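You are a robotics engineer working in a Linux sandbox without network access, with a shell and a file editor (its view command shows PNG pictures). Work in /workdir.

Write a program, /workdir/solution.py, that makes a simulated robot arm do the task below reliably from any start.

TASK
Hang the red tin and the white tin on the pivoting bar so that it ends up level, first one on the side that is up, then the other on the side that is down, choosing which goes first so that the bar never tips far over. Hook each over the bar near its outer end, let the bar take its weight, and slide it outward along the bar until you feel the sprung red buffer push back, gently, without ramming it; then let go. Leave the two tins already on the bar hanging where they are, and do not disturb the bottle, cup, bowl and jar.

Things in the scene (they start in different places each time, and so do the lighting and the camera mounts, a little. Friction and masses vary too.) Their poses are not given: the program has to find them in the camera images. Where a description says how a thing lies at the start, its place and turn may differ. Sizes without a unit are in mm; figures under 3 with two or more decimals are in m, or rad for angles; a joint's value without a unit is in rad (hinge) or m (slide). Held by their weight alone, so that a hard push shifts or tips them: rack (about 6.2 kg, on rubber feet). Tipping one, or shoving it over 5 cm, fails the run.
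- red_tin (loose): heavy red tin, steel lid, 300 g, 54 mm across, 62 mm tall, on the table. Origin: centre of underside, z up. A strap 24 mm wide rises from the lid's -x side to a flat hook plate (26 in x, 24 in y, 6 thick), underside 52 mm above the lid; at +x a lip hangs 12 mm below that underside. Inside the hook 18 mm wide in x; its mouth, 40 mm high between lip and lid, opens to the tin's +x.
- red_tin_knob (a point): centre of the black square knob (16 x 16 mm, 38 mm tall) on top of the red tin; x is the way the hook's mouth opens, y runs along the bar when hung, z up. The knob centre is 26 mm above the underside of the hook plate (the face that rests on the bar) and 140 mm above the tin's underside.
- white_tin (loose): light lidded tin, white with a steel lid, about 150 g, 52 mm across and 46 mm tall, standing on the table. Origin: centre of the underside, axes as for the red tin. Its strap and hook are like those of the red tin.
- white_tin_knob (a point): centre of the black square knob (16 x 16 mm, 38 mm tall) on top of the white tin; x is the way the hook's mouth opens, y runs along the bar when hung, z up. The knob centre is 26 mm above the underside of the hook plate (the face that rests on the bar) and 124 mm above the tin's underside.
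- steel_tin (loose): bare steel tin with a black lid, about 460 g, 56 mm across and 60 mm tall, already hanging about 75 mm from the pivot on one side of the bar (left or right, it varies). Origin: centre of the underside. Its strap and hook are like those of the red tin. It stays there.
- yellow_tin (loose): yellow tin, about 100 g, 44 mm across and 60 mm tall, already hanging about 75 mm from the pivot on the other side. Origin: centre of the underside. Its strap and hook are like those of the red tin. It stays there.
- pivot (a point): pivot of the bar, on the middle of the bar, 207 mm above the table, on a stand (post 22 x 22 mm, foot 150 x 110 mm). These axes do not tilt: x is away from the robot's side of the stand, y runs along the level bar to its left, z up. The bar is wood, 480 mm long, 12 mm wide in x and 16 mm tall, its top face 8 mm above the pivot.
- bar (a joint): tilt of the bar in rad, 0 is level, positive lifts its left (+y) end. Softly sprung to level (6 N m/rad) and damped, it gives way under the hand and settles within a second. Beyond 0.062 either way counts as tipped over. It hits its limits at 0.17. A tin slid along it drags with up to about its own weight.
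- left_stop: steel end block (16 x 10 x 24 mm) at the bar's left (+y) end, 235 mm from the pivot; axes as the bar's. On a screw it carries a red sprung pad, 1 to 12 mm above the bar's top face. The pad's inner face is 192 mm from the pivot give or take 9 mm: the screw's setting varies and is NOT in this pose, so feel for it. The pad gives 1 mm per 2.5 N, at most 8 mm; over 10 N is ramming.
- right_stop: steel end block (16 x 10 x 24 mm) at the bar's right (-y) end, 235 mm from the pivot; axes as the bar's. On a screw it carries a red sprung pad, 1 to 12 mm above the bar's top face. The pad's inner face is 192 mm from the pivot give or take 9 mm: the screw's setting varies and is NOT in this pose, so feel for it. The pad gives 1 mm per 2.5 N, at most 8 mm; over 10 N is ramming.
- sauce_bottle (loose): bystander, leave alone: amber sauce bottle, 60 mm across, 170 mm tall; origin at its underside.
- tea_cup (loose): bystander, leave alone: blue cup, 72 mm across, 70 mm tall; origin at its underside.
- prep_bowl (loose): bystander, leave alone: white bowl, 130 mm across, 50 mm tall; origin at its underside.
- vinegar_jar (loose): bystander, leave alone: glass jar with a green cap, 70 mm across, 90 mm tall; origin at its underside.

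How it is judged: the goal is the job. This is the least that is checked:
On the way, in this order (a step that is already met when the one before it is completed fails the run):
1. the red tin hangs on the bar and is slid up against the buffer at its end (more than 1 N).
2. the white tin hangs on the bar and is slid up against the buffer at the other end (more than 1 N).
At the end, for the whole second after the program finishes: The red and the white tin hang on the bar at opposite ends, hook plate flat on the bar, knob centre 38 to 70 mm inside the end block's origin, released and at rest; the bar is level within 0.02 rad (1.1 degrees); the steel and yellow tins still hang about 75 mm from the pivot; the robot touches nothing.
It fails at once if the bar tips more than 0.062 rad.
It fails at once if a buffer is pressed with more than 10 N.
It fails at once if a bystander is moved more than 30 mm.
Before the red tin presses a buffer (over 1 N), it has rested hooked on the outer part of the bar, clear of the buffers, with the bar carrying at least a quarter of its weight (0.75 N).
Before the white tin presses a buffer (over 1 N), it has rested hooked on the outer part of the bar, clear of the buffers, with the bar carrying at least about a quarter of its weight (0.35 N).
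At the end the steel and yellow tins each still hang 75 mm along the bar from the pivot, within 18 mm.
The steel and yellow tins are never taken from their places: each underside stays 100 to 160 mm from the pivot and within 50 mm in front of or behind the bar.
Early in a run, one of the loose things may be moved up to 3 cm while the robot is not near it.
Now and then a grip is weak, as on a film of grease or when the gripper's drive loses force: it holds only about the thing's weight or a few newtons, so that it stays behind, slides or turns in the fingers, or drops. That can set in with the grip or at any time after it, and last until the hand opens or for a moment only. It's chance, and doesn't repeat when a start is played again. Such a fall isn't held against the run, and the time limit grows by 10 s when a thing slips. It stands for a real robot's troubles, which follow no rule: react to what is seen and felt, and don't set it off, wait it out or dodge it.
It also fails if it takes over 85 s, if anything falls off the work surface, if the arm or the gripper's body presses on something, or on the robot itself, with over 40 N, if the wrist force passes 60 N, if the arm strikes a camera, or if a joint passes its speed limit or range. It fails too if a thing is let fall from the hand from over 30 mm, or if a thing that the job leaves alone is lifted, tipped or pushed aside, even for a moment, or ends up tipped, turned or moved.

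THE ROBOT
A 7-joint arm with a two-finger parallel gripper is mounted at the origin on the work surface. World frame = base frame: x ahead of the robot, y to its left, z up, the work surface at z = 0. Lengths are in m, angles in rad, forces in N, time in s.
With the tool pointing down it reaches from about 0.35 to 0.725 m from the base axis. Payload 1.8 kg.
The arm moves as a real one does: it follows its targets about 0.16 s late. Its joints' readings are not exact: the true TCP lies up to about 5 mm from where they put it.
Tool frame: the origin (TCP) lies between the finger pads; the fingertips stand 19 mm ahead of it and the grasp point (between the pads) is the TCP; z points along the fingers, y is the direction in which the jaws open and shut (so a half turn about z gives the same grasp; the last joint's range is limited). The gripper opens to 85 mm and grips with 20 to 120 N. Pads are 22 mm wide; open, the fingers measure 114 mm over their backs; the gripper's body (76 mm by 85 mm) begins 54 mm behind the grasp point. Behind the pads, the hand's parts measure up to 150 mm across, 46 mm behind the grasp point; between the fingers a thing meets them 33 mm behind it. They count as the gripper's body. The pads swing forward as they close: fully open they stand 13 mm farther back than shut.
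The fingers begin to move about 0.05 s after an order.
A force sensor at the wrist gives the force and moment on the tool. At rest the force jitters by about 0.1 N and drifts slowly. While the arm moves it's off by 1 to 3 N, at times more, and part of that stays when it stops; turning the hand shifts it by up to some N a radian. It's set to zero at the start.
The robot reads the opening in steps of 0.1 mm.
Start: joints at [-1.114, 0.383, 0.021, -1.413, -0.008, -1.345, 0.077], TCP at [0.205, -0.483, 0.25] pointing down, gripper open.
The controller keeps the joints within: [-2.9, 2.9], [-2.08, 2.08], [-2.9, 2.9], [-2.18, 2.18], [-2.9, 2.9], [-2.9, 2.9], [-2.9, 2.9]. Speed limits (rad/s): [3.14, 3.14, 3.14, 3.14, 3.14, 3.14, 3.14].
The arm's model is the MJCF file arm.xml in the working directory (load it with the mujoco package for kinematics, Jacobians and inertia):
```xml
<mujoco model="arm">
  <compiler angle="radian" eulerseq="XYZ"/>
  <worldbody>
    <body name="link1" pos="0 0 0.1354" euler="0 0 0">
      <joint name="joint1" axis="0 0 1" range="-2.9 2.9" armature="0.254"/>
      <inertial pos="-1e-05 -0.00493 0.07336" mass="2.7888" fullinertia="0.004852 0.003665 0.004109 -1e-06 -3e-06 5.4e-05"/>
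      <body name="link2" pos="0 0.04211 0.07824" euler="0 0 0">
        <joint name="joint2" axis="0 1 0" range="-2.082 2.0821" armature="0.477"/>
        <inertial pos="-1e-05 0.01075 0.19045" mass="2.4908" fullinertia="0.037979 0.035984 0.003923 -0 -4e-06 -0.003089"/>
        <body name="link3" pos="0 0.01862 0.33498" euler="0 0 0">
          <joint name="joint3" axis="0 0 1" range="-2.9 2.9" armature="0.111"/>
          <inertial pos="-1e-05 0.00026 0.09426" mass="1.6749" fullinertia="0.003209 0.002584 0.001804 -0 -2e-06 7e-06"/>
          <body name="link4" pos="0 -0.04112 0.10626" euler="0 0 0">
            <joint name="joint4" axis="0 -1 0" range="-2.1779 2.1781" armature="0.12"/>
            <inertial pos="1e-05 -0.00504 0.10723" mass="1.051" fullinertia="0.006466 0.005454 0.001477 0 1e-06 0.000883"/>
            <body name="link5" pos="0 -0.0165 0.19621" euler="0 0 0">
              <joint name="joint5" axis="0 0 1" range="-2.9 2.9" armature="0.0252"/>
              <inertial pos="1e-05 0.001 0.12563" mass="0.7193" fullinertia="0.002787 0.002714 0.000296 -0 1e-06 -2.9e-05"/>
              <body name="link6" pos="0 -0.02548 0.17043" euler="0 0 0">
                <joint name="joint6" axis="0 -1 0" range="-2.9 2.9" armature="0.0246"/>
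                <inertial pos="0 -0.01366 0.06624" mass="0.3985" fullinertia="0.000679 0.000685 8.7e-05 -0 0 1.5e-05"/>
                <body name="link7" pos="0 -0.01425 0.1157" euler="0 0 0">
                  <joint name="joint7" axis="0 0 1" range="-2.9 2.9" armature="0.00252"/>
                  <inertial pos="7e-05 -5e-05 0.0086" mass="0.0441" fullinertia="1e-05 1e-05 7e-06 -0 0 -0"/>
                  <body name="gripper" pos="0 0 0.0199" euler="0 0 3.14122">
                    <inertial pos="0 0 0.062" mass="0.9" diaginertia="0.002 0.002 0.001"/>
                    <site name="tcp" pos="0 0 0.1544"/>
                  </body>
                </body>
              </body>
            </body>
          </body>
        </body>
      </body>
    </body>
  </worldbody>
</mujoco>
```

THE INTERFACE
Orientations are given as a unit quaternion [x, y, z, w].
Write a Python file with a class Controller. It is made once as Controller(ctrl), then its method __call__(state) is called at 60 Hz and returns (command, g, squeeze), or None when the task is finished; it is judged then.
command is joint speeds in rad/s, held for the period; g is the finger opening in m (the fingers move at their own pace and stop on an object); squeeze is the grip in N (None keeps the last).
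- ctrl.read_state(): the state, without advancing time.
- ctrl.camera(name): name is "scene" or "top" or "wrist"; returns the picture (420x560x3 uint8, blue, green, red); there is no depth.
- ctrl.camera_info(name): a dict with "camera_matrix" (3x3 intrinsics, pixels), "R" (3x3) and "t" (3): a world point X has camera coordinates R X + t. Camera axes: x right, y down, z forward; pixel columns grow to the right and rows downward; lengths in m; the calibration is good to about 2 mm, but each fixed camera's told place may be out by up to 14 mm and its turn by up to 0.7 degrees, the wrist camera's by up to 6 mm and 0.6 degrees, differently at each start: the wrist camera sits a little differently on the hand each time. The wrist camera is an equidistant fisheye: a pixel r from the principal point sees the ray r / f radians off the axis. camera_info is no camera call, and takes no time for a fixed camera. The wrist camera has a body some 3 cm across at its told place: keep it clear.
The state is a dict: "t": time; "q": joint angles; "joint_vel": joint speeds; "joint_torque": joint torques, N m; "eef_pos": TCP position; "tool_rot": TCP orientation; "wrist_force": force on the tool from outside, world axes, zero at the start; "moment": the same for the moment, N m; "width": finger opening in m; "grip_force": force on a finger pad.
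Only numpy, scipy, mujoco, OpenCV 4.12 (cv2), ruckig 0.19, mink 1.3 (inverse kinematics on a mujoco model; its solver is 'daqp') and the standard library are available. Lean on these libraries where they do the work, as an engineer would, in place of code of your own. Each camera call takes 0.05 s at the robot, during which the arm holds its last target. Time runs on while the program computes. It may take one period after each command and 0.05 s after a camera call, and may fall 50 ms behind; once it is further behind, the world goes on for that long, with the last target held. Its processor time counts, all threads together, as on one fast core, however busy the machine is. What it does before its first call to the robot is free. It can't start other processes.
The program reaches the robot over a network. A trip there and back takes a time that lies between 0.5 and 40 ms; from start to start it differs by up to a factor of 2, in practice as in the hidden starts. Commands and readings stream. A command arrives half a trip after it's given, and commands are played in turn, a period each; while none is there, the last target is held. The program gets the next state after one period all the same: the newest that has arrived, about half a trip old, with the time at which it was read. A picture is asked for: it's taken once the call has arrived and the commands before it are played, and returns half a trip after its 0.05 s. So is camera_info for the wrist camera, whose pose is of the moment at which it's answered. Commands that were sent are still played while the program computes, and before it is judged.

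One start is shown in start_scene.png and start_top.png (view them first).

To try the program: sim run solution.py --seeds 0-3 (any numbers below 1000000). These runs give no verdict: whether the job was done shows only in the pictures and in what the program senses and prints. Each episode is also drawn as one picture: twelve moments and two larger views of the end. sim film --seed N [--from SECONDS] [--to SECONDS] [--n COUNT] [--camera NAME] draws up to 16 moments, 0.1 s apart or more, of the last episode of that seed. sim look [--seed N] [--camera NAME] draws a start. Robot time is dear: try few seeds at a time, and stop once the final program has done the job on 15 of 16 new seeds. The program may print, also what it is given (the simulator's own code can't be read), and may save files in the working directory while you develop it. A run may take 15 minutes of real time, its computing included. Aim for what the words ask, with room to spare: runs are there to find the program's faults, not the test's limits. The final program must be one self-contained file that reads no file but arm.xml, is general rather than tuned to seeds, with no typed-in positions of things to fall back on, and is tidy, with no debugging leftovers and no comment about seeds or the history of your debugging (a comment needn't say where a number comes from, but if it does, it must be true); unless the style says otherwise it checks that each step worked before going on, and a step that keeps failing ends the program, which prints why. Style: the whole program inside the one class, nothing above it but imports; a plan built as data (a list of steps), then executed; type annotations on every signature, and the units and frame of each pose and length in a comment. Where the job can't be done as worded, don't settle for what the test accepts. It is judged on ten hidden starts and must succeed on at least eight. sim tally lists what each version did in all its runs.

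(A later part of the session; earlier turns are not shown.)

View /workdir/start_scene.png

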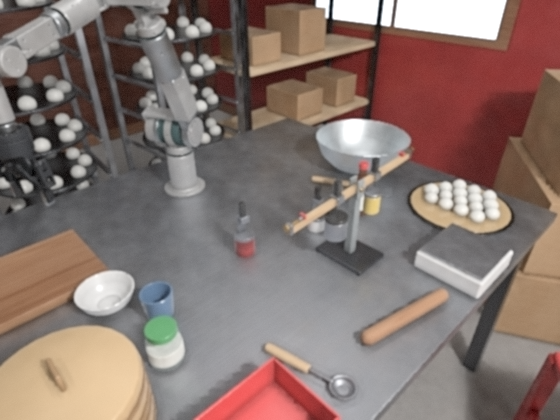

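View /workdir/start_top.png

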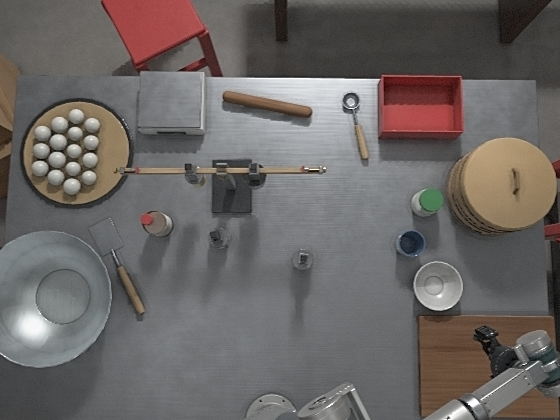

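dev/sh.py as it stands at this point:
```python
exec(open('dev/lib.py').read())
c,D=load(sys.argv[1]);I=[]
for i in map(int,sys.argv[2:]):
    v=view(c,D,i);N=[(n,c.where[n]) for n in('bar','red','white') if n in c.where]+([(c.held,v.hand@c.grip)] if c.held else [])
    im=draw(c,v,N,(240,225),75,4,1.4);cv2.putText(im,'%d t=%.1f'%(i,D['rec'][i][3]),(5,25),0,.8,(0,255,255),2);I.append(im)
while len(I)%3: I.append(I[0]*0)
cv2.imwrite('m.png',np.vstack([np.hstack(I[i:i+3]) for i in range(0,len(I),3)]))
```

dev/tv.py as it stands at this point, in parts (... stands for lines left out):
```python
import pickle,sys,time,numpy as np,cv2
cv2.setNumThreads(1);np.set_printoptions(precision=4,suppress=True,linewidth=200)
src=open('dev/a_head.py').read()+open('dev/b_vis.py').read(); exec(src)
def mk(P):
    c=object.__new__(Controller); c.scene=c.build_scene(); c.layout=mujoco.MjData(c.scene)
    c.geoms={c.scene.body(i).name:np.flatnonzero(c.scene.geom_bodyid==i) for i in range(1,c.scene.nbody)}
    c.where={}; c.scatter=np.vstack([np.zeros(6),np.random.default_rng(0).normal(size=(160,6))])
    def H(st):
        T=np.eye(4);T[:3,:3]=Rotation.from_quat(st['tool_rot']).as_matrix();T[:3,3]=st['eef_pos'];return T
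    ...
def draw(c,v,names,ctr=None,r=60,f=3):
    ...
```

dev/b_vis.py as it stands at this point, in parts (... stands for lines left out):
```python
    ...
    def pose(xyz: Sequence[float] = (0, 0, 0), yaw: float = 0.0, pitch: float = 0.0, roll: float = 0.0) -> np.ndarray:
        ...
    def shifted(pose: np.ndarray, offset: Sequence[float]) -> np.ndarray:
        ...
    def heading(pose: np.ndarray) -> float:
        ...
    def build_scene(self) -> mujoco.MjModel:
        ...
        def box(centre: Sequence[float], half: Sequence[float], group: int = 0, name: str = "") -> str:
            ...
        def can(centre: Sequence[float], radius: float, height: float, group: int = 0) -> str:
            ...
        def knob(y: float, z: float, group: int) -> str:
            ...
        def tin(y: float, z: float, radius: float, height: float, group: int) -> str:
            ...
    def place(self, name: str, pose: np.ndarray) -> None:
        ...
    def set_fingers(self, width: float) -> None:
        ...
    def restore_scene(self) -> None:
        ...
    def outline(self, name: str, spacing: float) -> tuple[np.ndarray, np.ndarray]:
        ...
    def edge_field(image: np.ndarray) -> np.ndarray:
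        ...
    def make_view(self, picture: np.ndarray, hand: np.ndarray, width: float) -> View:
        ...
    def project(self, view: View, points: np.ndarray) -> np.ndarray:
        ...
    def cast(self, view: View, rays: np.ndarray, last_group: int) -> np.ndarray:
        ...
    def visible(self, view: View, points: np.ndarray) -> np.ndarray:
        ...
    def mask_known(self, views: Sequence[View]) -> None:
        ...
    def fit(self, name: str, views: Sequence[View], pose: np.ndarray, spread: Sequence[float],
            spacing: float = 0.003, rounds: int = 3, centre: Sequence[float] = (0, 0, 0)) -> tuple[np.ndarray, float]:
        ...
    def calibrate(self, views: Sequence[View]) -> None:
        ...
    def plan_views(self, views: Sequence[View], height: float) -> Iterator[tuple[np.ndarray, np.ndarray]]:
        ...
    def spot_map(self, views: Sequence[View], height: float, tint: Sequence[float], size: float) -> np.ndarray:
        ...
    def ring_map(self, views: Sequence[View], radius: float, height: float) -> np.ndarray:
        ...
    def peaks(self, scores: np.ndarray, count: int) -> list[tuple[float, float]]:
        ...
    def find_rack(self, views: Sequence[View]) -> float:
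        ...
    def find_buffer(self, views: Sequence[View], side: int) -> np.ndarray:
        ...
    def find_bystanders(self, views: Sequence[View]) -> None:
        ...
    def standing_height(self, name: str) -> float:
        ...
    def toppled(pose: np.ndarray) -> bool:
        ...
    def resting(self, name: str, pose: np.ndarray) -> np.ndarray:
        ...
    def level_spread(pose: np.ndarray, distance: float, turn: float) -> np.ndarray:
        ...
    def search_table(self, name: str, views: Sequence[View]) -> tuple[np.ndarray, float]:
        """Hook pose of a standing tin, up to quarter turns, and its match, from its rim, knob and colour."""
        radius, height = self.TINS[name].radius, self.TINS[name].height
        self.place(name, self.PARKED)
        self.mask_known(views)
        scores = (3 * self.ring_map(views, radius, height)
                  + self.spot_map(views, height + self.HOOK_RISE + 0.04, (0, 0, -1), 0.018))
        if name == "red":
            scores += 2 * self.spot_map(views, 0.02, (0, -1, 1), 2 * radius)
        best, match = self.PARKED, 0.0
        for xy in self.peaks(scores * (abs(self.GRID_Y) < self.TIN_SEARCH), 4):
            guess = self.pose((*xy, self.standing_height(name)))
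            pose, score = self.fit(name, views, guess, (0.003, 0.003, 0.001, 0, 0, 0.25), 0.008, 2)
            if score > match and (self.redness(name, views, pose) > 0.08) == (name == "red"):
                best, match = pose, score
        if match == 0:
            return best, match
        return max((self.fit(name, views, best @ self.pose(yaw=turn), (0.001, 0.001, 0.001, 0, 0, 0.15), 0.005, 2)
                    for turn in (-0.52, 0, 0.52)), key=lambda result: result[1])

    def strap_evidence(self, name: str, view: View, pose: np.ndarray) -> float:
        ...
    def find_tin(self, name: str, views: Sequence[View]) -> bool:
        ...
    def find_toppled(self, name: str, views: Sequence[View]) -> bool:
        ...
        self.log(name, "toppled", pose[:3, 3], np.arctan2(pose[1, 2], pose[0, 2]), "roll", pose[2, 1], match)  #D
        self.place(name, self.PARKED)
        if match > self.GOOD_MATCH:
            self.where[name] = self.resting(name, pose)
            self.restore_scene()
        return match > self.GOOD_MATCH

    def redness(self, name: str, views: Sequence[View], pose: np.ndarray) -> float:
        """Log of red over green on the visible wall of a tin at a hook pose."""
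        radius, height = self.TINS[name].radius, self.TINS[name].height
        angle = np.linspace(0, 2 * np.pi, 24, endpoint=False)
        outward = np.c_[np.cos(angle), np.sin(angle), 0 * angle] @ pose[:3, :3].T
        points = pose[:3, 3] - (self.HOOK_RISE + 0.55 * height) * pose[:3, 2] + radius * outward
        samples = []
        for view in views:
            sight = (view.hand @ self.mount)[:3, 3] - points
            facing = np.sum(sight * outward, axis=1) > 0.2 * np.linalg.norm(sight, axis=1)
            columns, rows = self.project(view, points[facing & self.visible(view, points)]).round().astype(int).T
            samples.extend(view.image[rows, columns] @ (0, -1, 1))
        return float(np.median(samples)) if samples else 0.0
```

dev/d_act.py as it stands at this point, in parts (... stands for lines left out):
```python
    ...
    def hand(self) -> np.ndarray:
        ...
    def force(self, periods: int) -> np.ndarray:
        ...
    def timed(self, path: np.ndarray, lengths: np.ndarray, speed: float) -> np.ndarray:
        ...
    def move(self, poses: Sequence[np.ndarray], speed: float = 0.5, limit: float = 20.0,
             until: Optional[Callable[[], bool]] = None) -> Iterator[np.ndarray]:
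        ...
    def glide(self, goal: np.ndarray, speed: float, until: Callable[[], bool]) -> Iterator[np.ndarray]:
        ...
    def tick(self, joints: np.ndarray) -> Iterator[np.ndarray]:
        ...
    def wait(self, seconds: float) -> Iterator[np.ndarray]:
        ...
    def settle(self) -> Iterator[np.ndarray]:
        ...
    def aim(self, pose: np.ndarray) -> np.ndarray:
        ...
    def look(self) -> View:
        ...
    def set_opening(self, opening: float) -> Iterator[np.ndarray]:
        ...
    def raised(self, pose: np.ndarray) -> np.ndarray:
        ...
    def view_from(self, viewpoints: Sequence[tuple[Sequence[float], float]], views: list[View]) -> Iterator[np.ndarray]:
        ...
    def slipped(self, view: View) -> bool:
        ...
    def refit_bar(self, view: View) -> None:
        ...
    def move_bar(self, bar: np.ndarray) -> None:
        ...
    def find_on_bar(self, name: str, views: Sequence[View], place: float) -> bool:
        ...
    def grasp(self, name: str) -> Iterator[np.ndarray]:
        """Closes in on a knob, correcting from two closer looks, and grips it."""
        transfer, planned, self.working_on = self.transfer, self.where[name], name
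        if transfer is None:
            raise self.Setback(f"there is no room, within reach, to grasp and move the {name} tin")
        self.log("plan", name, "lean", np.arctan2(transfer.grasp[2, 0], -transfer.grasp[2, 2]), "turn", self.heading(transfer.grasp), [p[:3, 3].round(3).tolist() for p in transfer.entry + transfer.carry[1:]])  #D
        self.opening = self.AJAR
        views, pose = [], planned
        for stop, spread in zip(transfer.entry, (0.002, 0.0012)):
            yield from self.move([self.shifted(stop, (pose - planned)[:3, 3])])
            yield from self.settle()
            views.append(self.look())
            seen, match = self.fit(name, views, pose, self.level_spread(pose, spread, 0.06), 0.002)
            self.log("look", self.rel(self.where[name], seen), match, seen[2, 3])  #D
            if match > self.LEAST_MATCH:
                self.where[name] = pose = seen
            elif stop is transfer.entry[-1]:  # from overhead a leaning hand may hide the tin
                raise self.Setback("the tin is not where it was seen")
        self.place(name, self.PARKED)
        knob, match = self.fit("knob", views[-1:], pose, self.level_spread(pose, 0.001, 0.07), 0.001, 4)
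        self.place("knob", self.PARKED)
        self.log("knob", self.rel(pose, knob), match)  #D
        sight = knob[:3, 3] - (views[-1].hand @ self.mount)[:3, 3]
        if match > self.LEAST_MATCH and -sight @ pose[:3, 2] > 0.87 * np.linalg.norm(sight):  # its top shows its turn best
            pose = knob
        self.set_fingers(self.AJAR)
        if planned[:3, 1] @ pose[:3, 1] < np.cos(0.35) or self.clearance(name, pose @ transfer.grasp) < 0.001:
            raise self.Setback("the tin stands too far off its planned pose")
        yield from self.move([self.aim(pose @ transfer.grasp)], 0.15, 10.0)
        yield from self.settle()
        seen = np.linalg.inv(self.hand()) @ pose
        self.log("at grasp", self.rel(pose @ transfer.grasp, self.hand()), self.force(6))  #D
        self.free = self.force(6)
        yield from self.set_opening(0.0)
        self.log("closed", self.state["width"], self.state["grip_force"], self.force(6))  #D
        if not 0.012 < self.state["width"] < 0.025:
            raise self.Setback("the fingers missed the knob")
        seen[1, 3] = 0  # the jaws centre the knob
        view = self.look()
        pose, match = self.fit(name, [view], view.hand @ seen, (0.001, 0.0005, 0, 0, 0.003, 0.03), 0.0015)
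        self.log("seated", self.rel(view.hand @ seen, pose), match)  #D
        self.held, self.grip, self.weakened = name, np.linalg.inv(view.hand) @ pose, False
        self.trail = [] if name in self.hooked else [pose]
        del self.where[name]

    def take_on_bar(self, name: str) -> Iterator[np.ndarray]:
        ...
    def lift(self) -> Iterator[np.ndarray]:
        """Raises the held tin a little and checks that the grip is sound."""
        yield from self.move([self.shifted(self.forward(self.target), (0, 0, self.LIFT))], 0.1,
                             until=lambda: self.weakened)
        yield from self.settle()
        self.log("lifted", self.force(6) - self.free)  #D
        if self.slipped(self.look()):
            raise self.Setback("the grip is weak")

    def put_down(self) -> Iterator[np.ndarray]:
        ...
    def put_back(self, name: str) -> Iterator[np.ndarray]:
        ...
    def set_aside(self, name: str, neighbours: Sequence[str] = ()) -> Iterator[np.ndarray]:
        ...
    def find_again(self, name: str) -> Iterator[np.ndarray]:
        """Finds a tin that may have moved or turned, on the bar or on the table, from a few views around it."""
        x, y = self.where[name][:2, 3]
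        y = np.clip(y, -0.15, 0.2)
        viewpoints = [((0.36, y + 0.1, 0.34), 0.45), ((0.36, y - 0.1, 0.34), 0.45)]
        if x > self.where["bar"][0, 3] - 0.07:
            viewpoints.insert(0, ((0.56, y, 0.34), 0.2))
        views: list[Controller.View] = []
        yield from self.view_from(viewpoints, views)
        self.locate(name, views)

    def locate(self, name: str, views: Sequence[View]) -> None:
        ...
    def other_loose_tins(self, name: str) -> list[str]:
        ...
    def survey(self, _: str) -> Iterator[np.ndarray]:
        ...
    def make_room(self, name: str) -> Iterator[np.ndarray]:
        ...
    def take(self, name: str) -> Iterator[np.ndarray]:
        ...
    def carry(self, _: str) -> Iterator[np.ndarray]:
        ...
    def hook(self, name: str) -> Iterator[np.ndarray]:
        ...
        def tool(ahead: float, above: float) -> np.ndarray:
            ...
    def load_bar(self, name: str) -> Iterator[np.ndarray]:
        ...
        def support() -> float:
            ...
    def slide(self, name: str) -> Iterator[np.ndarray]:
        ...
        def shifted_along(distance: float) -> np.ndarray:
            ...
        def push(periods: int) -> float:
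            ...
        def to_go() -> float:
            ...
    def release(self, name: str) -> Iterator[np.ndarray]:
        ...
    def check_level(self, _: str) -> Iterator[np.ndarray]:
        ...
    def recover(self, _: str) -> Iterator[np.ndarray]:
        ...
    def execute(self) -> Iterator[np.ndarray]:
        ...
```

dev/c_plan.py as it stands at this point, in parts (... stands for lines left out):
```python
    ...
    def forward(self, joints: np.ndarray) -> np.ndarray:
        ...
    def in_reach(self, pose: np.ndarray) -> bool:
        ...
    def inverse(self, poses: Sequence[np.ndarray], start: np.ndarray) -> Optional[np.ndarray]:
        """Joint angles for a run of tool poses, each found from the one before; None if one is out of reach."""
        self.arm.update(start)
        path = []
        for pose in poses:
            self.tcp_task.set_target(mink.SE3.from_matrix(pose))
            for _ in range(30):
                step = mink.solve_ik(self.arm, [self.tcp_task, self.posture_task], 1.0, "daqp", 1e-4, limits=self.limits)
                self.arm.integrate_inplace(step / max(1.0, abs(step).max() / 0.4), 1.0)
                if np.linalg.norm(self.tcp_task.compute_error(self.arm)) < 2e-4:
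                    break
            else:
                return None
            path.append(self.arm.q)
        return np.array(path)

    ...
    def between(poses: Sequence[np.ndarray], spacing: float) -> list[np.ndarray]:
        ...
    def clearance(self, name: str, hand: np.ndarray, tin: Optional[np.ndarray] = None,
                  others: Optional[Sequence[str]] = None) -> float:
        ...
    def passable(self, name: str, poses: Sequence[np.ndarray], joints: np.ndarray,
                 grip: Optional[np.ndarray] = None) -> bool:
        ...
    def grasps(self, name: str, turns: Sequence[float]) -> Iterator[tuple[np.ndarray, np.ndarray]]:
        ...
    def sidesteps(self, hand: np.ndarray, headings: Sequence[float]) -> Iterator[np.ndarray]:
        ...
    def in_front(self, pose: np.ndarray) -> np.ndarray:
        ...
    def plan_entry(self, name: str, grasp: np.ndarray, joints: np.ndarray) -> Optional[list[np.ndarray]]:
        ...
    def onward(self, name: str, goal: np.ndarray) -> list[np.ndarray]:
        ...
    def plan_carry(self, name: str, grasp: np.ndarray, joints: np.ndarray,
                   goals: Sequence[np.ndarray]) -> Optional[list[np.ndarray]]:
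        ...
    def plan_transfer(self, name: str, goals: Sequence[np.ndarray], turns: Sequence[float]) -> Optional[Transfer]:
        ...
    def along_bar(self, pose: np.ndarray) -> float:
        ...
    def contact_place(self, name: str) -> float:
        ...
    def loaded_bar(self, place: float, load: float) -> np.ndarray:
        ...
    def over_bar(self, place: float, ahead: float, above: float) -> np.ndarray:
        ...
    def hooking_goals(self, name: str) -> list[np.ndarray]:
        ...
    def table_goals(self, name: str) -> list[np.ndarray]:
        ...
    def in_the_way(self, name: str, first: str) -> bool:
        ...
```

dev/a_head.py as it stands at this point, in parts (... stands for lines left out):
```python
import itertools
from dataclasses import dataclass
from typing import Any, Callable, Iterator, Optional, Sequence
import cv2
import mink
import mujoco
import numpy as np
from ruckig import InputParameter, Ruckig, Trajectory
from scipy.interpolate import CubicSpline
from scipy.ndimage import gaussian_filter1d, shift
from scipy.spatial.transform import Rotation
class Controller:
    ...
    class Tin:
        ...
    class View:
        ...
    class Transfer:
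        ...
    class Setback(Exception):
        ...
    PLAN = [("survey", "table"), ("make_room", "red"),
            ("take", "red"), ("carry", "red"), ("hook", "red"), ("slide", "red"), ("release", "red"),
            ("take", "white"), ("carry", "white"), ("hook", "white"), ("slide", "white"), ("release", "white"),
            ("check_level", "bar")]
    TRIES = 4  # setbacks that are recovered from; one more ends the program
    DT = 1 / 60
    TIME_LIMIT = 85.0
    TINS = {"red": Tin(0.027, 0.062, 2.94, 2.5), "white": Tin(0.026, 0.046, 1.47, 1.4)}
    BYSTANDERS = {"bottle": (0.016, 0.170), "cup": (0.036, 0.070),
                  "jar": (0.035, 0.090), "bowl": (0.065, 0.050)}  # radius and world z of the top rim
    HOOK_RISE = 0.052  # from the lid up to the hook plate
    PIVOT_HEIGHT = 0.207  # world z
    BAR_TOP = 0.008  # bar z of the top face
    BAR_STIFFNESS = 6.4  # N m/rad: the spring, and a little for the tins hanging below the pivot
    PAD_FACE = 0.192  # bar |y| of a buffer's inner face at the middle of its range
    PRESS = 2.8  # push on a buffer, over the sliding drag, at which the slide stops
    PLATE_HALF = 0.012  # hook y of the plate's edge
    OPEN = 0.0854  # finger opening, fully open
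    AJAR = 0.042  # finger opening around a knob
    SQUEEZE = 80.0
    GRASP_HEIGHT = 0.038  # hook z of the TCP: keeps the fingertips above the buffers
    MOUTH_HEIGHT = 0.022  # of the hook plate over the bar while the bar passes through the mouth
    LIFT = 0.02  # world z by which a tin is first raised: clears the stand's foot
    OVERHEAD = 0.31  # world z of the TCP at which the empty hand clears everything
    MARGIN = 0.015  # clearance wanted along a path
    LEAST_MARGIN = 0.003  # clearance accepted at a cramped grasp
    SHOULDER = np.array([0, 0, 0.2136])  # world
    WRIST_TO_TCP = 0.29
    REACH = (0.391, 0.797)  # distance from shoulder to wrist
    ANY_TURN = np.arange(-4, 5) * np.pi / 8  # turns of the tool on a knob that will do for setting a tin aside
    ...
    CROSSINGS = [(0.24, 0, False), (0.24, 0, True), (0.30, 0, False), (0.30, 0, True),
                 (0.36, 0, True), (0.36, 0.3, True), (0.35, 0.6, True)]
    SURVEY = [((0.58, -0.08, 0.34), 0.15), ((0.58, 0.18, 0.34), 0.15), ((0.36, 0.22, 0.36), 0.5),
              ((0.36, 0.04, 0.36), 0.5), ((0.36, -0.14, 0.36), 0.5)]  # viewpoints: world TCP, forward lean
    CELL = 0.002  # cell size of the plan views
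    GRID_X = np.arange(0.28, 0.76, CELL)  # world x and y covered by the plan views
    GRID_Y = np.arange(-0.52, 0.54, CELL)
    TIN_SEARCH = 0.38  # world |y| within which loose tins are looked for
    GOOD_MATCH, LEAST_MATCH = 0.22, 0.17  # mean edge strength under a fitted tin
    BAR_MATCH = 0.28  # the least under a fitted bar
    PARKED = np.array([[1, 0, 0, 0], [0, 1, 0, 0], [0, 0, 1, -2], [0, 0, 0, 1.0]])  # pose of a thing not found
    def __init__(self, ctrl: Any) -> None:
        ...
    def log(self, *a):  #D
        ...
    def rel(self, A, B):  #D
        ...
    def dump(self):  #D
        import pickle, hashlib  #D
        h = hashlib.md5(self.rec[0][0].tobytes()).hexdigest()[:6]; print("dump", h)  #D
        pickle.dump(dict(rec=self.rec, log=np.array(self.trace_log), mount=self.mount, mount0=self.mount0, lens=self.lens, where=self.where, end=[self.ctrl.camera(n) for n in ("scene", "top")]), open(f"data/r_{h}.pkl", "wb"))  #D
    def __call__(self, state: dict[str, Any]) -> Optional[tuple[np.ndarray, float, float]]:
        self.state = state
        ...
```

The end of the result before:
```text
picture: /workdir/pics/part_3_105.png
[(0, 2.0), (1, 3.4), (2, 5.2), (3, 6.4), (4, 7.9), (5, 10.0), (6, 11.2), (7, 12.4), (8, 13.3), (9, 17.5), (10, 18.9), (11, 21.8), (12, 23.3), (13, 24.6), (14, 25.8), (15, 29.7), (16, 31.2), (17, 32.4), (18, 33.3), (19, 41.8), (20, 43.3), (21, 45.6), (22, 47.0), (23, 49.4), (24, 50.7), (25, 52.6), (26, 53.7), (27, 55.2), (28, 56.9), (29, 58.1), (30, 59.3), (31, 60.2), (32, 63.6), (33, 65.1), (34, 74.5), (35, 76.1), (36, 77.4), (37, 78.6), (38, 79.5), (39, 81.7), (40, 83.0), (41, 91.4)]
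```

```bash
cd /workdir; python - <<'P'
exec(open('dev/lib.py').read())
c,D=load(9205)
ims=[]
for i in (13,14,18):
    v=view(c,D,i); T=v.hand@D['rec'][i if i!=13 else 14][6]; ims.append(draw(c,v,[('red',T)],None,f=1))
ims+= [D['rec'][i][0] for i in (19,20,27)]
cv2.imwrite('m.png',np.vstack([np.hstack(ims[:3]),np.hstack(ims[3:])]))
P
```

View /workdir/m.png

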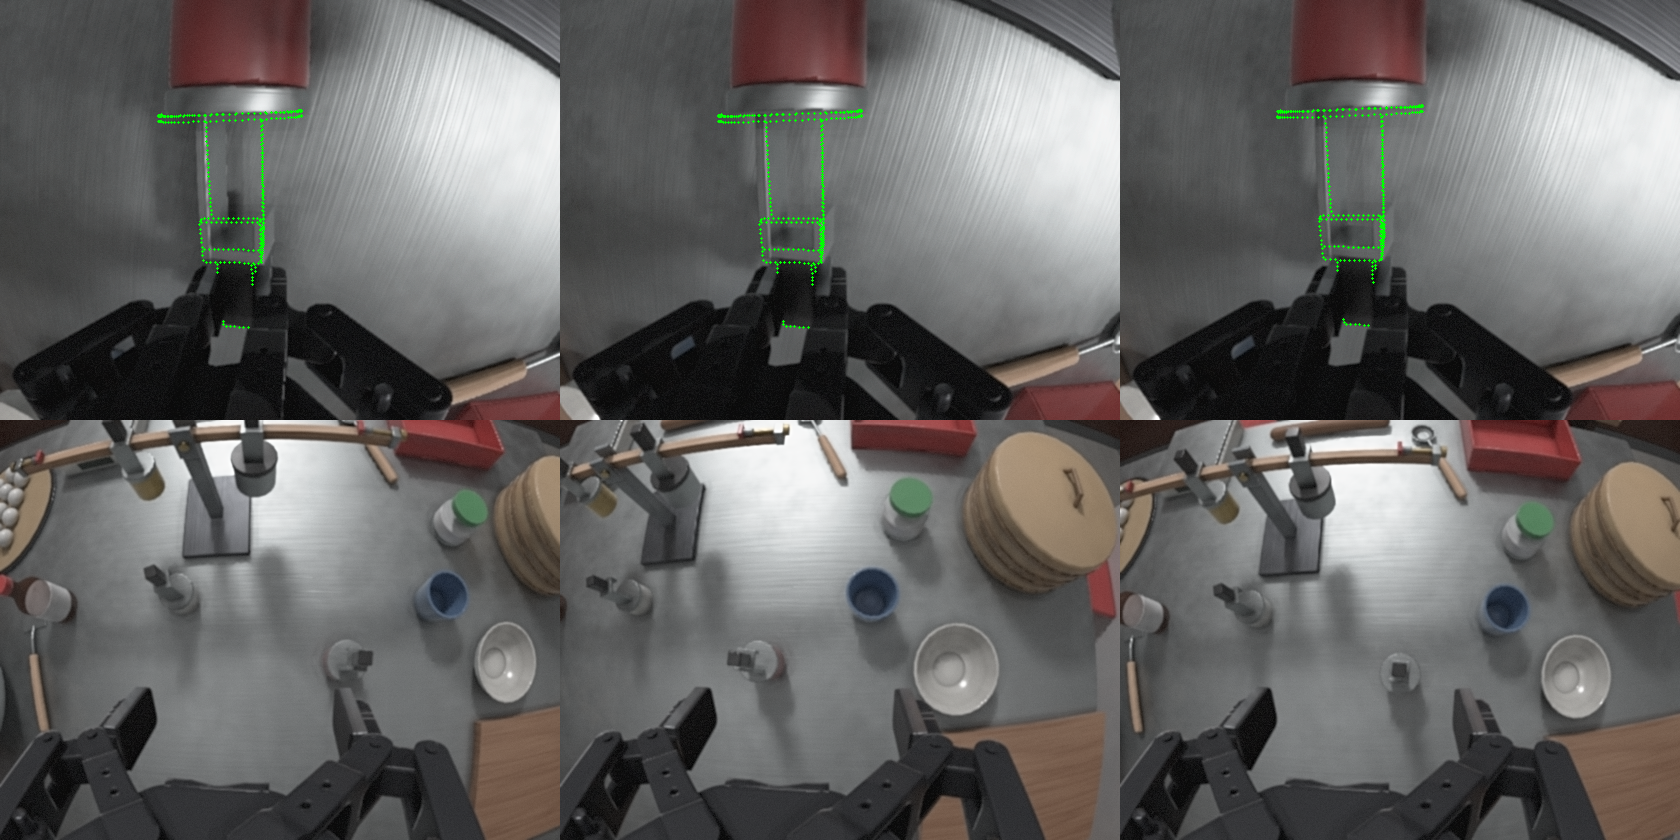

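```bash
cd /workdir; cat > dev/tr.py <<'P'
exec(open('dev/lib.py').read())
import glob
def samples(self,name,views,pose,depth):
    radius, height = self.TINS[name].radius, self.TINS[name].height
    angle = np.linspace(0, 2 * np.pi, 24, endpoint=False)
    outward = np.c_[np.cos(angle), np.sin(angle), 0 * angle] @ pose[:3, :3].T
    points = pose[:3, 3] - (self.HOOK_RISE + depth * height) * pose[:3, 2] + radius * outward
    out=[]
    for view in views:
        sight = (view.hand @ self.mount)[:3, 3] - points
        f=np.sum(sight * outward, axis=1)/np.linalg.norm(sight, axis=1)
        ok=(f>.2)&self.visible(view, points)
        columns, rows = self.project(view, points[ok]).round().astype(int).T
        out.extend(zip(f[ok],view.image[rows, columns] @ (0, -1, 1)))
    return np.array(out).reshape(-1,2)
c,D=load(9205); c.state['t']=0; c.log=lambda *a:0
T=D['rec'][28][4]['red']
for idx in ([19,20],[21,22]):
    vs=[view(c,D,i) for i in idx]; c.place('red',T); print(samples(c,'red',vs,T,.55).T, c.redness('red',vs,T))
    print(c.search_table('red',vs)[1])
for f in sorted(glob.glob('data/run*.pkl')):
    s=f[8:-4]; c,D=load(s); vs=[view(c,D,i) for i in (2,3,4)]; view(c,D,5); o=s
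    for n in ('red','white'):
        S=samples(c,n,vs,c.where[n],.55)
        o+='  %s n%d med %.2f p75 %.2f'%(n,len(S),np.median(S[:,1]),np.percentile(S[:,1],75))
    print(o)
P
python dev/tr.py
```

```text
[] 0.0
0.0
[] 0.0
0.0
10  red n13 med 0.17 p75 0.24  white n8 med 0.00 p75 0.00
100  red n18 med 0.18 p75 0.28  white n23 med 0.01 p75 0.01
101  red n21 med 0.18 p75 0.23  white n20 med 0.00 p75 0.00
102  red n21 med 0.26 p75 0.30  white n16 med 0.00 p75 0.00
103  red n17 med 0.18 p75 0.19  white n16 med 0.01 p75 0.01
104  red n14 med 0.16 p75 0.23  white n11 med 0.00 p75 0.00
105  red n15 med 0.25 p75 0.32  white n17 med -0.01 p75 0.00
11  red n16 med 0.21 p75 0.25  white n16 med 0.00 p75 0.01
15  red n8 med 0.18 p75 0.19  white n8 med 0.01 p75 0.02
18  red n22 med 0.17 p75 0.20  white n22 med 0.00 p75 0.00
19  red n14 med 0.16 p75 0.23  white n16 med 0.00 p75 0.00
21  red n15 med 0.17 p75 0.28  white n21 med 0.01 p75 0.01
27  red n24 med 0.23 p75 0.28  white n15 med -0.01 p75 -0.01
29  red n21 med 0.30 p75 0.33  white n17 med 0.01 p75 0.01
30  red n15 med 0.19 p75 0.28  white n14 med 0.02 p75 0.02
39  red n25 med 0.28 p75 0.32  white n11 med -0.01 p75 0.00
4  red n10 med 0.30 p75 0.36  white n22 med 0.02 p75 0.02
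41  red n15 med 0.25 p75 0.27  white n20 med 0.03 p75 0.03
9104  red n14 med 0.16 p75 0.23  white n11 med 0.00 p75 0.00
9105  red n15 med 0.25 p75 0.32  white n17 med -0.01 p75 0.00
9204  red n14 med 0.16 p75 0.23  white n11 med 0.00 p75 0.00
9205  red n15 med 0.25 p75 0.32  white n17 med -0.01 p75 0.00
```

```bash
cd /workdir; python - <<'P'
exec(open('dev/ed.py').read())
edit('dev/b_vis.py',[
('if score > match and (self.redness(name, views, pose) > 0.08) == (name == "red"):','if score > match and self.colour_agrees(name, views, pose):'),
('''    def redness(self, name: str, views: Sequence[View], pose: np.ndarray) -> float:
        """Log of red over green on the visible wall of a tin at a hook pose."""''',
'''    def colour_agrees(self, name: str, views: Sequence[View], pose: np.ndarray) -> bool:
        """Whether the wall of a tin at a hook pose, if it shows at all, is red just when this is the red tin."""'''),
('        return float(np.median(samples)) if samples else 0.0','        return len(samples) < 3 or (np.median(samples) > 0.08) == (name == "red")'),
])
edit('dev/d_act.py',[
('''        if self.slipped(self.look()):
            raise self.Setback("the grip is weak")
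''','''        side_on = self.toppled(self.hand() @ self.grip)  # too few of its edges show to measure a slip
        if self.weakened if side_on else self.slipped(self.look()):
            raise self.Setback("the grip is weak")
''')])
P
python - <<'P'
exec(open('/workdir/dev/lib.py').read())
c,D=load(9205); c.state['t']=0
for idx in ([19,20],[21,22]):
    vs=[view(c,D,i) for i in idx]; c.find_tin('red',vs)
print(D['rec'][19][4]['red'])
P
cat > dev/build.sh <<'P'
cd /workdir; cat dev/a_head.py dev/b_vis.py dev/c_plan.py dev/d_act.py | grep -v '#D$' | cat -s > solution.py
P
bash dev/build.sh; awk 'length>120{print FILENAME":"FNR": "length}' solution.py; python -m pyflakes solution.py 2>&1 | head; wc -l solution.py
```

```text
0.0 red found [ 0.3936 -0.1559  0.1126] -0.1319 0.3408 2
0.0 votes [25. 19.  5. -3.] -0.1319
0.0 red found [ 0.3934 -0.1558  0.1127] -0.1016 0.3417 2
0.0 votes [26. 20.  2. -4.] -0.1016
[[ 0.0708 -0.9975  0.      0.39  ]
 [ 0.9975  0.0708  0.     -0.15  ]
 [ 0.      0.      1.      0.1144]
 [ 0.      0.      0.      1.    ]]
solution.py:204: 121
solution.py:314: 127
solution.py:598: 121
solution.py:670: 135
solution.py:982: 123
solution.py:1240: 122
1277 solution.py
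```

```bash
cd /workdir; awk 'length>120{print FNR": "$0}' solution.py; python - <<'P'
exec(open('dev/ed.py').read())
edit('dev/d_act.py',[('''        y = np.clip(y, -0.15, 0.2)
        viewpoints = [((0.36, y + 0.1, 0.34), 0.45), ((0.36, y - 0.1, 0.34), 0.45)]''','''        y = np.clip(y, -0.12, 0.17)
        viewpoints = [((0.36, y + 0.15, 0.34), 0.45), ((0.36, y - 0.15, 0.34), 0.45)]''')])
P
```

```text
204:             can((0, 0, -0.245), 0.045, 0.17, 2), box((0.065, 0.005, -0.133), (0.035, 0.042, 0.027), 3)))  # wrist, camera
314:         axis), turning about `centre` in the body's frame. Returns the pose and the mean edge strength under the visible edges.
598:                 step = mink.solve_ik(self.arm, [self.tcp_task, self.posture_task], 1.0, "daqp", 1e-4, limits=self.limits)
670:                 ranked.append((0.006 * abs(lean - 0.18) + 0.001 * abs(turn) + 0.004 * abs(np.sin(2 * turn)) - gap, len(ranked), grasp))
982:         if match > self.LEAST_MATCH and -sight @ pose[:3, 2] > 0.87 * np.linalg.norm(sight):  # its top shows its turn best
1240:         print(f"Both tins hang at their buffers; the bar is {'' if abs(tilt) < 0.02 else 'NOT '}level ({tilt:+.3f} rad).")
```

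```bash
cd /workdir; python - <<'P'
exec(open('dev/ed.py').read())
edit('dev/b_vis.py',[
('''            can((0, 0, -0.245), 0.045, 0.17, 2), box((0.065, 0.005, -0.133), (0.035, 0.042, 0.027), 3)))  # wrist, camera
''','''            can((0, 0, -0.245), 0.045, 0.17, 2),  # wrist
            box((0.065, 0.005, -0.133), (0.035, 0.042, 0.027), 3)))  # camera
'''),
('''turning about `centre` in the body's frame. Returns the pose and the mean edge strength under the visible edges.''',
'''turning about `centre` in the body's frame. Returns the pose and its match: the mean
        edge strength under the visible edges.''')])
edit('dev/c_plan.py',[
('''                step = mink.solve_ik(self.arm, [self.tcp_task, self.posture_task], 1.0, "daqp", 1e-4, limits=self.limits)
''','''                step = mink.solve_ik(self.arm, tasks, 1.0, "daqp", 1e-4, limits=self.limits)
'''),
("        path = []\n        for pose in poses:","        path, tasks = [], [self.tcp_task, self.posture_task]\n        for pose in poses:"),
('''                ranked.append((0.006 * abs(lean - 0.18) + 0.001 * abs(turn) + 0.004 * abs(np.sin(2 * turn)) - gap, len(ranked), grasp))
''','''                awkwardness = 0.006 * abs(lean - 0.18) + 0.001 * abs(turn) + 0.004 * abs(np.sin(2 * turn))
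                ranked.append((awkwardness - gap, len(ranked), grasp))
''')])
edit('dev/d_act.py',[
('''        if match > self.LEAST_MATCH and -sight @ pose[:3, 2] > 0.87 * np.linalg.norm(sight):  # its top shows its turn best
''','''        from_above = -sight @ pose[:3, 2] > 0.87 * np.linalg.norm(sight)  # the knob's top shows its turn best
        if from_above and match > self.LEAST_MATCH:
'''),
('''        print(f"Both tins hang at their buffers; the bar is {'' if abs(tilt) < 0.02 else 'NOT '}level ({tilt:+.3f} rad).")
''','''        verdict = "level" if abs(tilt) < 0.02 else "NOT level"
        print(f"Both tins hang at their buffers; the bar is {verdict} ({tilt:+.3f} rad).")
'''),
('''        pose, match = self.fit(name, [view], view.hand @ seen, (0.001, 0.0005, 0, 0, 0.003, 0.03), 0.0015)
        self.log("seated", self.rel(view.hand @ seen, pose), match)  #D''','''        pose, _ = self.fit(name, [view], view.hand @ seen, (0.001, 0.0005, 0, 0, 0.003, 0.03), 0.0015)
        self.log("seated", self.rel(view.hand @ seen, pose), _)  #D'''),
])
edit('dev/a_head.py',[("open(f\"data/r_{h}.pkl\", \"wb\"))  #D\n","open(f\"data/r_{h}.pkl\", \"wb\"))  #D\n\n")])
P
bash dev/build.sh; awk 'length>120{print FNR": "$0}' solution.py; grep -n "standing(\|redness(" solution.py; sed -n 135,165p solution.py; sed -n '/def slipped/,$p' solution.py
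```

```text

    def __call__(self, state: dict[str, Any]) -> Optional[tuple[np.ndarray, float, float]]:
        self.state = state
        self.forces.append(np.array(state["wrist_force"]))
        joints = next(self.script, None)
        if joints is None:
            return None
        speeds, self.target = (joints - self.target) / self.DT, joints
        return speeds, self.opening, self.SQUEEZE

    # ------------------------------------------------------------------ geometry

    @staticmethod
    def pose(xyz: Sequence[float] = (0, 0, 0), yaw: float = 0.0, pitch: float = 0.0, roll: float = 0.0) -> np.ndarray:
        """The pose at xyz, turned about z, then about the new y, then about the new x."""
        result = np.eye(4)
        result[:3, :3] = Rotation.from_euler("ZYX", [yaw, pitch, roll]).as_matrix()
        result[:3, 3] = xyz
        return result

    @staticmethod
    def shifted(pose: np.ndarray, offset: Sequence[float]) -> np.ndarray:
        """The pose moved by an offset in world axes."""
        result = pose.copy()
        result[:3, 3] += offset
        return result

    @staticmethod
    def heading(pose: np.ndarray) -> float:
        """World yaw of the pose's x axis."""
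        return float(np.arctan2(pose[1, 0], pose[0, 0]))
    def slipped(self, view: View) -> bool:
        """Whether the grip gave way, or the tin is seen to have slid or swung in it; if so, it is measured anew."""
        expected = view.hand @ self.grip
        pinch = np.array([0, 0, self.GRASP_HEIGHT - 0.006])  # hook frame: the middle of what the pads cover
        _, unmoved = self.fit(self.held, [view], expected, (0.0002, 0.0002, 0, 0, 0.003, 0), 0.002, 1, pinch)
        guesses = [expected @ self.pose(pinch - (0, 0, drop), pitch=swing) @ self.pose(-pinch)
                   for drop in (0, 0.008, 0.016) for swing in (-0.12, 0, 0.12)]
        pose, _ = max((self.fit(self.held, [view], guess, (0.0004, 0.0003, 0.003, 0, 0.04, 0), 0.004, 1, pinch)
                       for guess in guesses), key=lambda result: result[1])
        pose, match = self.fit(self.held, [view], pose, (0.0003, 0.0003, 0.002, 0, 0.015, 0), 0.002, 2, pinch)
        if max(match, unmoved) < self.GOOD_MATCH:
            raise self.Setback("the tin is askew in the fingers")
        if match < 1.3 * unmoved and not self.weakened:
            return False
        self.weakened = False
        self.grip = np.linalg.inv(view.hand) @ pose
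        return True

    def refit_bar(self, view: View) -> None:
        """Shifts the bar across its length to where a close picture shows the part next to the hand."""
        bar, near = self.where["bar"], (0, self.along_bar(view.hand), 0)
        seen, match = self.fit("bar", [view], bar, (0.002, 0, 0, 0, 0, 0.005), 0.002, 3, near)
        if match < self.BAR_MATCH:
            raise self.Setback("the bar is not where it was seen")
        self.move_bar(self.shifted(bar, ((seen - bar) @ (*near, 1))[:3]))

    def move_bar(self, bar: np.ndarray) -> None:
        """Notes a new pose of the bar, and moves what is on it along."""
        change = bar @ np.linalg.inv(self.where["bar"])
        for name in ("bar", "buffer-1", "buffer1", *self.hung):
            self.where[name] = change @ self.where[name]
        self.restore_scene()

    def find_on_bar(self, name: str, views: Sequence[View], place: float) -> bool:
        """Finds a tin that has been left hanging near a bar y."""
        bar = self.loaded_bar(place, self.TINS[name].weight)
        expected = bar @ self.pose((0, place, self.BAR_TOP))
        self.place("bar", bar)
        pose, match = self.fit(name, views, expected, (0.002, 0.003, 0.001, 0, 0.01, 0.03), 0.002)
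        found = match > self.LEAST_MATCH and abs((pose - expected)[:3, 3] @ bar[:3, 0]) < 0.007
        if found:
            self.where[name] = pose
        self.place(name, self.PARKED)
        self.restore_scene()
        return found

    def grasp(self, name: str) -> Iterator[np.ndarray]:
        """Closes in on a knob, correcting from two closer looks, and grips it."""
        transfer, planned, self.working_on = self.transfer, self.where[name], name
        if transfer is None:
            raise self.Setback(f"there is no room, within reach, to grasp and move the {name} tin")
        self.opening = self.AJAR
        views, pose = [], planned
        for stop, spread in zip(transfer.entry, (0.002, 0.0012)):
            yield from self.move([self.shifted(stop, (pose - planned)[:3, 3])])
            yield from self.settle()
            views.append(self.look())
            seen, match = self.fit(name, views, pose, self.level_spread(pose, spread, 0.06), 0.002)
            if match > self.LEAST_MATCH:
                self.where[name] = pose = seen
            elif stop is transfer.entry[-1]:  # from overhead a leaning hand may hide the tin
                raise self.Setback("the tin is not where it was seen")
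        self.place(name, self.PARKED)
        knob, match = self.fit("knob", views[-1:], pose, self.level_spread(pose, 0.001, 0.07), 0.001, 4)
        self.place("knob", self.PARKED)
        sight = knob[:3, 3] - (views[-1].hand @ self.mount)[:3, 3]
        from_above = -sight @ pose[:3, 2] > 0.87 * np.linalg.norm(sight)  # the knob's top shows its turn best
        if from_above and match > self.LEAST_MATCH:
            pose = knob
        self.set_fingers(self.AJAR)
        if planned[:3, 1] @ pose[:3, 1] < np.cos(0.35) or self.clearance(name, pose @ transfer.grasp) < 0.001:
            raise self.Setback("the tin stands too far off its planned pose")
        yield from self.move([self.aim(pose @ transfer.grasp)], 0.15, 10.0)
        yield from self.settle()
        seen = np.linalg.inv(self.hand()) @ pose
        self.free = self.force(6)
        yield from self.set_opening(0.0)
        if not 0.012 < self.state["width"] < 0.025:
            raise self.Setback("the fingers missed the knob")
        seen[1, 3] = 0  # the jaws centre the knob
        view = self.look()
        pose, _ = self.fit(name, [view], view.hand @ seen, (0.001, 0.0005, 0, 0, 0.003, 0.03), 0.0015)
        self.held, self.grip, self.weakened = name, np.linalg.inv(view.hand) @ pose, False
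        self.trail = [] if name in self.hooked else [pose]
        del self.where[name]

    def take_on_bar(self, name: str) -> Iterator[np.ndarray]:
        """Grips again a tin that was left hanging, and weighing the bar down, before it was finished."""
        unloaded = self.where["bar"]
        self.move_bar(self.loaded_bar(self.hooked[name], self.TINS[name].weight))
        try:
            self.transfer = self.plan_transfer(name, [], (0,))
            yield from self.grasp(name)
        finally:
            self.move_bar(unloaded)

    def lift(self) -> Iterator[np.ndarray]:
        """Raises the held tin a little and checks that the grip is sound."""
        yield from self.move([self.shifted(self.forward(self.target), (0, 0, self.LIFT))], 0.1,
                             until=lambda: self.weakened)
        yield from self.settle()
        side_on = self.toppled(self.hand() @ self.grip)  # too few of its edges show to measure a slip
        if self.weakened if side_on else self.slipped(self.look()):
            raise self.Setback("the grip is weak")

    def put_down(self) -> Iterator[np.ndarray]:
        """Lowers the held tin straight down until the table takes its weight, and lets go."""
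        resting = self.resting(self.held, self.forward(self.target) @ self.grip)
        tool, touch = resting @ np.linalg.inv(self.grip), self.force(6)[2] + self.TINS[self.held].weight + 1.0
        yield from self.move([self.shifted(tool, (0, 0, -0.004))], 0.025, until=lambda: self.force(3)[2] > touch)
        yield from self.wait(0.2)
        self.where[self.held], self.held = resting, None
        yield from self.set_opening(self.AJAR)

    def put_back(self, name: str) -> Iterator[np.ndarray]:
        """Returns the held tin to the table the way it came, unless it is gone or the bar carries it."""
        try:
            yield from self.settle()
            if self.trail:
                yield from self.move([pose @ np.linalg.inv(self.grip) for pose in self.trail[:0:-1]], 0.25)
                self.hooked.pop(name, None)
                yield from self.put_down()
        except self.Setback as setback:
            print(f"{self.state['t']:.1f} s, the {name} tin was not put back: {setback}.")
        if self.held:
            self.where[name], self.held = self.resting(name, self.hand() @ self.grip), None

    def set_aside(self, name: str, neighbours: Sequence[str] = ()) -> Iterator[np.ndarray]:
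        """Stands a tin on open table and finds it there; if it is hemmed in, the neighbours go first."""
        toppled = self.toppled(self.where[name])
        self.transfer = self.plan_transfer(name, self.table_goals(name), (0, np.pi) if toppled else self.ANY_TURN)
        if self.transfer is None and neighbours:
            yield from self.set_aside(neighbours[0])
            yield from self.set_aside(name, neighbours[1:])
            return
        yield from self.grasp(name)
        yield from self.lift()
        yield from self.carry(name)
        yield from self.put_down()
        yield from self.move([self.raised(self.forward(self.target))])
        if self.weakened or toppled:
            yield from self.find_again(name)
            return
        yield from self.settle()
        self.restore_scene()
        self.where[name], match = self.fit(name, [self.look()], self.where[name], (0.003, 0.003, 0, 0, 0, 0.05), 0.002)
        if match < self.LEAST_MATCH:
            yield from self.find_again(name)

    def find_again(self, name: str) -> Iterator[np.ndarray]:
        """Finds a tin that may have moved or turned, on the bar or on the table, from a few views around it."""
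        x, y = self.where[name][:2, 3]
        y = np.clip(y, -0.12, 0.17)
        viewpoints = [((0.36, y + 0.15, 0.34), 0.45), ((0.36, y - 0.15, 0.34), 0.45)]
        if x > self.where["bar"][0, 3] - 0.07:
            viewpoints.insert(0, ((0.56, y, 0.34), 0.2))
        views: list[Controller.View] = []
        yield from self.view_from(viewpoints, views)
        self.locate(name, views)

    def locate(self, name: str, views: Sequence[View]) -> None:
        """Finds a tin on the bar, if it was last over it, or else on the table."""
        if name in self.hooked and not self.find_on_bar(name, views, self.hooked[name]):
            del self.hooked[name]
        if not (name in self.hooked or self.find_tin(name, views) or self.find_toppled(name, views)):
            raise self.Setback(f"the {name} tin was not found")

    def other_loose_tins(self, name: str) -> list[str]:
        """The tins, besides this one, that are still to be hung."""
        return [other for other in self.TINS if other not in (name, *self.hung)]

    # ------------------------------------------------------------------ steps

    def survey(self, _: str) -> Iterator[np.ndarray]:
        """Looks over the table and finds the tins; the first time, also the rack and the bystanders."""
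        if self.surveyed:
            return
        views: list[Controller.View] = []
        yield from self.view_from(self.SURVEY[:1], views)
        if not self.side:
            yield from self.wait(0.15)
            self.target = np.array(self.state["q"])  # the servo's first target need not equal the first reading
        yield from self.view_from(self.SURVEY[1:], views)
        if not self.side:
            self.calibrate(views)
            match = self.find_rack(views)
            if match < self.BAR_MATCH or abs(self.where["bar"][2, 1]) < 0.015:
                raise self.Setback("the bar, or its high side, was not found")
            up = int(np.sign(self.where["bar"][2, 1]))
            self.side = {"red": up, "white": -up}
            self.find_bystanders(views)
        for name in self.TINS:
            if name not in self.hung:
                self.locate(name, views)
        self.surveyed = True

    def make_room(self, name: str) -> Iterator[np.ndarray]:
        """Sets the other loose tin aside if it stands where this one is to hang."""
        for other in self.other_loose_tins(name):
            if name not in self.hooked and self.in_the_way(other, name):
                yield from self.set_aside(other, [name])

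    def take(self, name: str) -> Iterator[np.ndarray]:
        """Takes a tin in a grasp that can hang it, first standing it on open table if there is none as it is."""
        if name in self.hooked:
            yield from self.take_on_bar(name)
            return
        standing = not self.toppled(self.where[name])
        self.transfer = self.plan_transfer(name, self.hooking_goals(name), (0,)) if standing else None
        if self.transfer is None:
            yield from self.set_aside(name, self.other_loose_tins(name))
            self.transfer = self.plan_transfer(name, self.hooking_goals(name), (0,))
        yield from self.grasp(name)
        yield from self.lift()

    def carry(self, _: str) -> Iterator[np.ndarray]:
        """Brings the held tin along the planned route."""
        yield from self.move([pose @ np.linalg.inv(self.grip) for pose in self.transfer.carry[1:]], 0.4)
        yield from self.settle()

    def hook(self, name: str) -> Iterator[np.ndarray]:
        """Passes the hook's mouth over the bar and lowers the tin until its lip is behind the bar."""
        if name in self.hooked:
            return
        place = self.along_bar(self.transfer.carry[-1])

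        def tool(ahead: float, above: float) -> np.ndarray:
            return self.aim(self.over_bar(place, ahead, above) @ np.linalg.inv(self.grip))

        view = self.look()
        self.slipped(view)
        self.refit_bar(view)
        self.where[f"buffer{self.side[name]}"] = self.find_buffer([view], self.side[name])
        self.hooked[name] = place
        yield from self.move([tool(-0.03, self.MOUTH_HEIGHT), tool(0, self.MOUTH_HEIGHT)], 0.08, 5.0)
        yield from self.settle()
        view = self.look()
        self.slipped(view)
        self.refit_bar(view)
        self.free = self.force(8)
        for ahead in (0, 0.003, 0.006):
            yield from self.move([tool(ahead, 0.017), tool(ahead, 0.005)], 0.04, 6.0)
            yield from self.settle()
            if self.force(8)[2] - self.free[2] < 1.2:
                yield from self.load_bar(name)
                return
            yield from self.move([tool(ahead, self.MOUTH_HEIGHT)], 0.04)
            yield from self.settle()
            self.slipped(self.look())
        raise self.Setback("the hook's lip keeps landing on the bar")

    def load_bar(self, name: str) -> Iterator[np.ndarray]:
        """Lowers the hooked tin until the bar, giving way, is felt to carry most of its weight."""
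        place, tin = self.hooked[name], self.TINS[name]

        def support() -> float:
            return float(self.force(10)[2] - self.free[2])

        resting = self.loaded_bar(place, tin.load) @ self.pose((0, place, self.BAR_TOP))
        goal = self.aim(resting @ np.linalg.inv(self.grip))
        for _ in range(3):
            sinking = goal[2, 3] < self.forward(self.target)[2, 3]
            yield from self.glide(goal, 0.015, lambda: sinking and support() > tin.load + 0.7)
            yield from self.settle()
            yield from self.wait(0.1)
            if abs(support() - tin.load) < 0.6:
                break
            rise = np.clip(0.6 * (support() - tin.load) * place ** 2 / self.BAR_STIFFNESS, -0.004, 0.004)
            goal = self.shifted(self.forward(self.target), (0, 0, rise))
        if support() < 0.35 * tin.weight:
            raise self.Setback("the bar did not take the tin's weight")
        self.trail.clear()

    def slide(self, name: str) -> Iterator[np.ndarray]:
        """Slides the hooked tin outward until the buffer pushes back, then eases off."""
        side, weight = self.side[name], self.TINS[name].weight
        outward, expected = side * self.where["bar"][:3, 1], self.contact_place(name)

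        def shifted_along(distance: float) -> np.ndarray:
            """The tool's target moved outward along the bar, which sinks as the load moves out."""
            here, there = (self.loaded_bar(y, self.TINS[name].load) @ self.pose((0, y, self.BAR_TOP))
                           for y in (self.hooked[name], self.hooked[name] + side * distance))
            return there @ np.linalg.inv(here) @ self.forward(self.target)

        def push(periods: int) -> float:
            return float((self.free - self.force(periods)) @ outward)

        def to_go() -> float:
            self.hooked[name] = self.along_bar(self.hand() @ self.grip)
            return side * (expected - self.hooked[name])

        drag = 0.5 * weight
        if to_go() > 0.007:
            yield from self.glide(shifted_along(0.06), 0.011, lambda: to_go() < 0.0075 or push(5) > weight + 1.5)
            yield from self.glide(shifted_along(0.002), 0.005, lambda: push(5) > weight + 1.5)
            drag = float(np.clip(push(20), 0, weight))
        yield from self.glide(shifted_along(0.03), 0.005, lambda: to_go() < -0.012 or push(6) > drag + self.PRESS)
        yield from self.wait(0.2)
        if push(6) < drag + 0.6 * self.PRESS or abs(to_go()) > 0.011:
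            raise self.Setback("the buffer was not felt where it is")
        yield from self.glide(shifted_along(-0.01), 0.008, lambda: push(4) < drag + 1.0)
        yield from self.wait(0.15)

    def release(self, name: str) -> Iterator[np.ndarray]:
        """Lets go, rises, and checks that the tin hangs at its buffer."""
        place = self.contact_place(name)
        self.held = None
        yield from self.set_opening(self.AJAR)
        yield from self.move([self.raised(self.forward(self.target))], 0.3)
        yield from self.settle()
        if not self.find_on_bar(name, [self.look()], place) or abs(self.along_bar(self.where[name]) - place) > 0.006:
            raise self.Setback("the tin does not hang at its buffer")
        self.move_bar(self.loaded_bar(place, self.TINS[name].weight))
        self.hung.append(name)
        del self.hooked[name]

    def check_level(self, _: str) -> Iterator[np.ndarray]:
        """Looks at the loaded bar from two sides and reports its tilt."""
        if self.state["t"] > self.TIME_LIMIT - 6:
            print("Both tins hang at their buffers; no time is left to measure the bar's tilt.")
            return
        views: list[Controller.View] = []
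        bar = self.where["bar"]
        yield from self.view_from([((*(bar @ (ahead, 0, 0, 1))[:2], 0.34), 0.3) for ahead in (0.02, -0.11)], views)
        tilt = self.fit("bar", views, bar, (0.002, 0.002, 0.002, 0.01, 0, 0.005))[0][2, 1]
        verdict = "level" if abs(tilt) < 0.02 else "NOT level"
        print(f"Both tins hang at their buffers; the bar is {verdict} ({tilt:+.3f} rad).")

    def recover(self, _: str) -> Iterator[np.ndarray]:
        """After a setback: lets go of any tin in the hand, rises, and looks for the tin again if it may have moved."""
        name, surveyed, known = self.working_on, self.surveyed, False
        self.surveyed = False
        if self.held:
            tin = self.hand() @ self.grip
            height = tin[2, 3] - self.resting(name, tin)[2, 3]
            known = height < 1.5 * self.LIFT and abs(np.sin(2 * self.heading(self.transfer.grasp))) < 0.1
            yield from self.put_back(name)
        yield from self.set_opening(self.AJAR)
        hand = self.forward(self.target)
        route = [self.raised(hand)]
        self.restore_scene()
        self.set_fingers(self.AJAR)
        if self.transfer and hand[2, 3] < self.PIVOT_HEIGHT and not self.passable(name, [hand, *route], self.target):
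            route = self.transfer.entry[::-1]
        yield from self.move(route, 0.3)
        if surveyed and name in self.where and name not in self.hung:
            if not known:
                yield from self.find_again(name)
            self.surveyed = True

    def execute(self) -> Iterator[np.ndarray]:
        """Runs the plan. After a setback it recovers, looks again and takes up the steps still to be done."""
        steps, failures = list(self.PLAN), 0
        while steps:
            step, name = steps.pop(0)
            try:
                yield from getattr(self, step)(name)
            except self.Setback as setback:
                failures += 1
                print(f"{self.state['t']:.1f} s, {step} {name}: {setback}.")
                if failures > self.TRIES:
                    print("Giving up: too many setbacks.")
                    return
                steps = [("recover", name)] + [(step, name) for step, name in self.PLAN if name not in self.hung]
```

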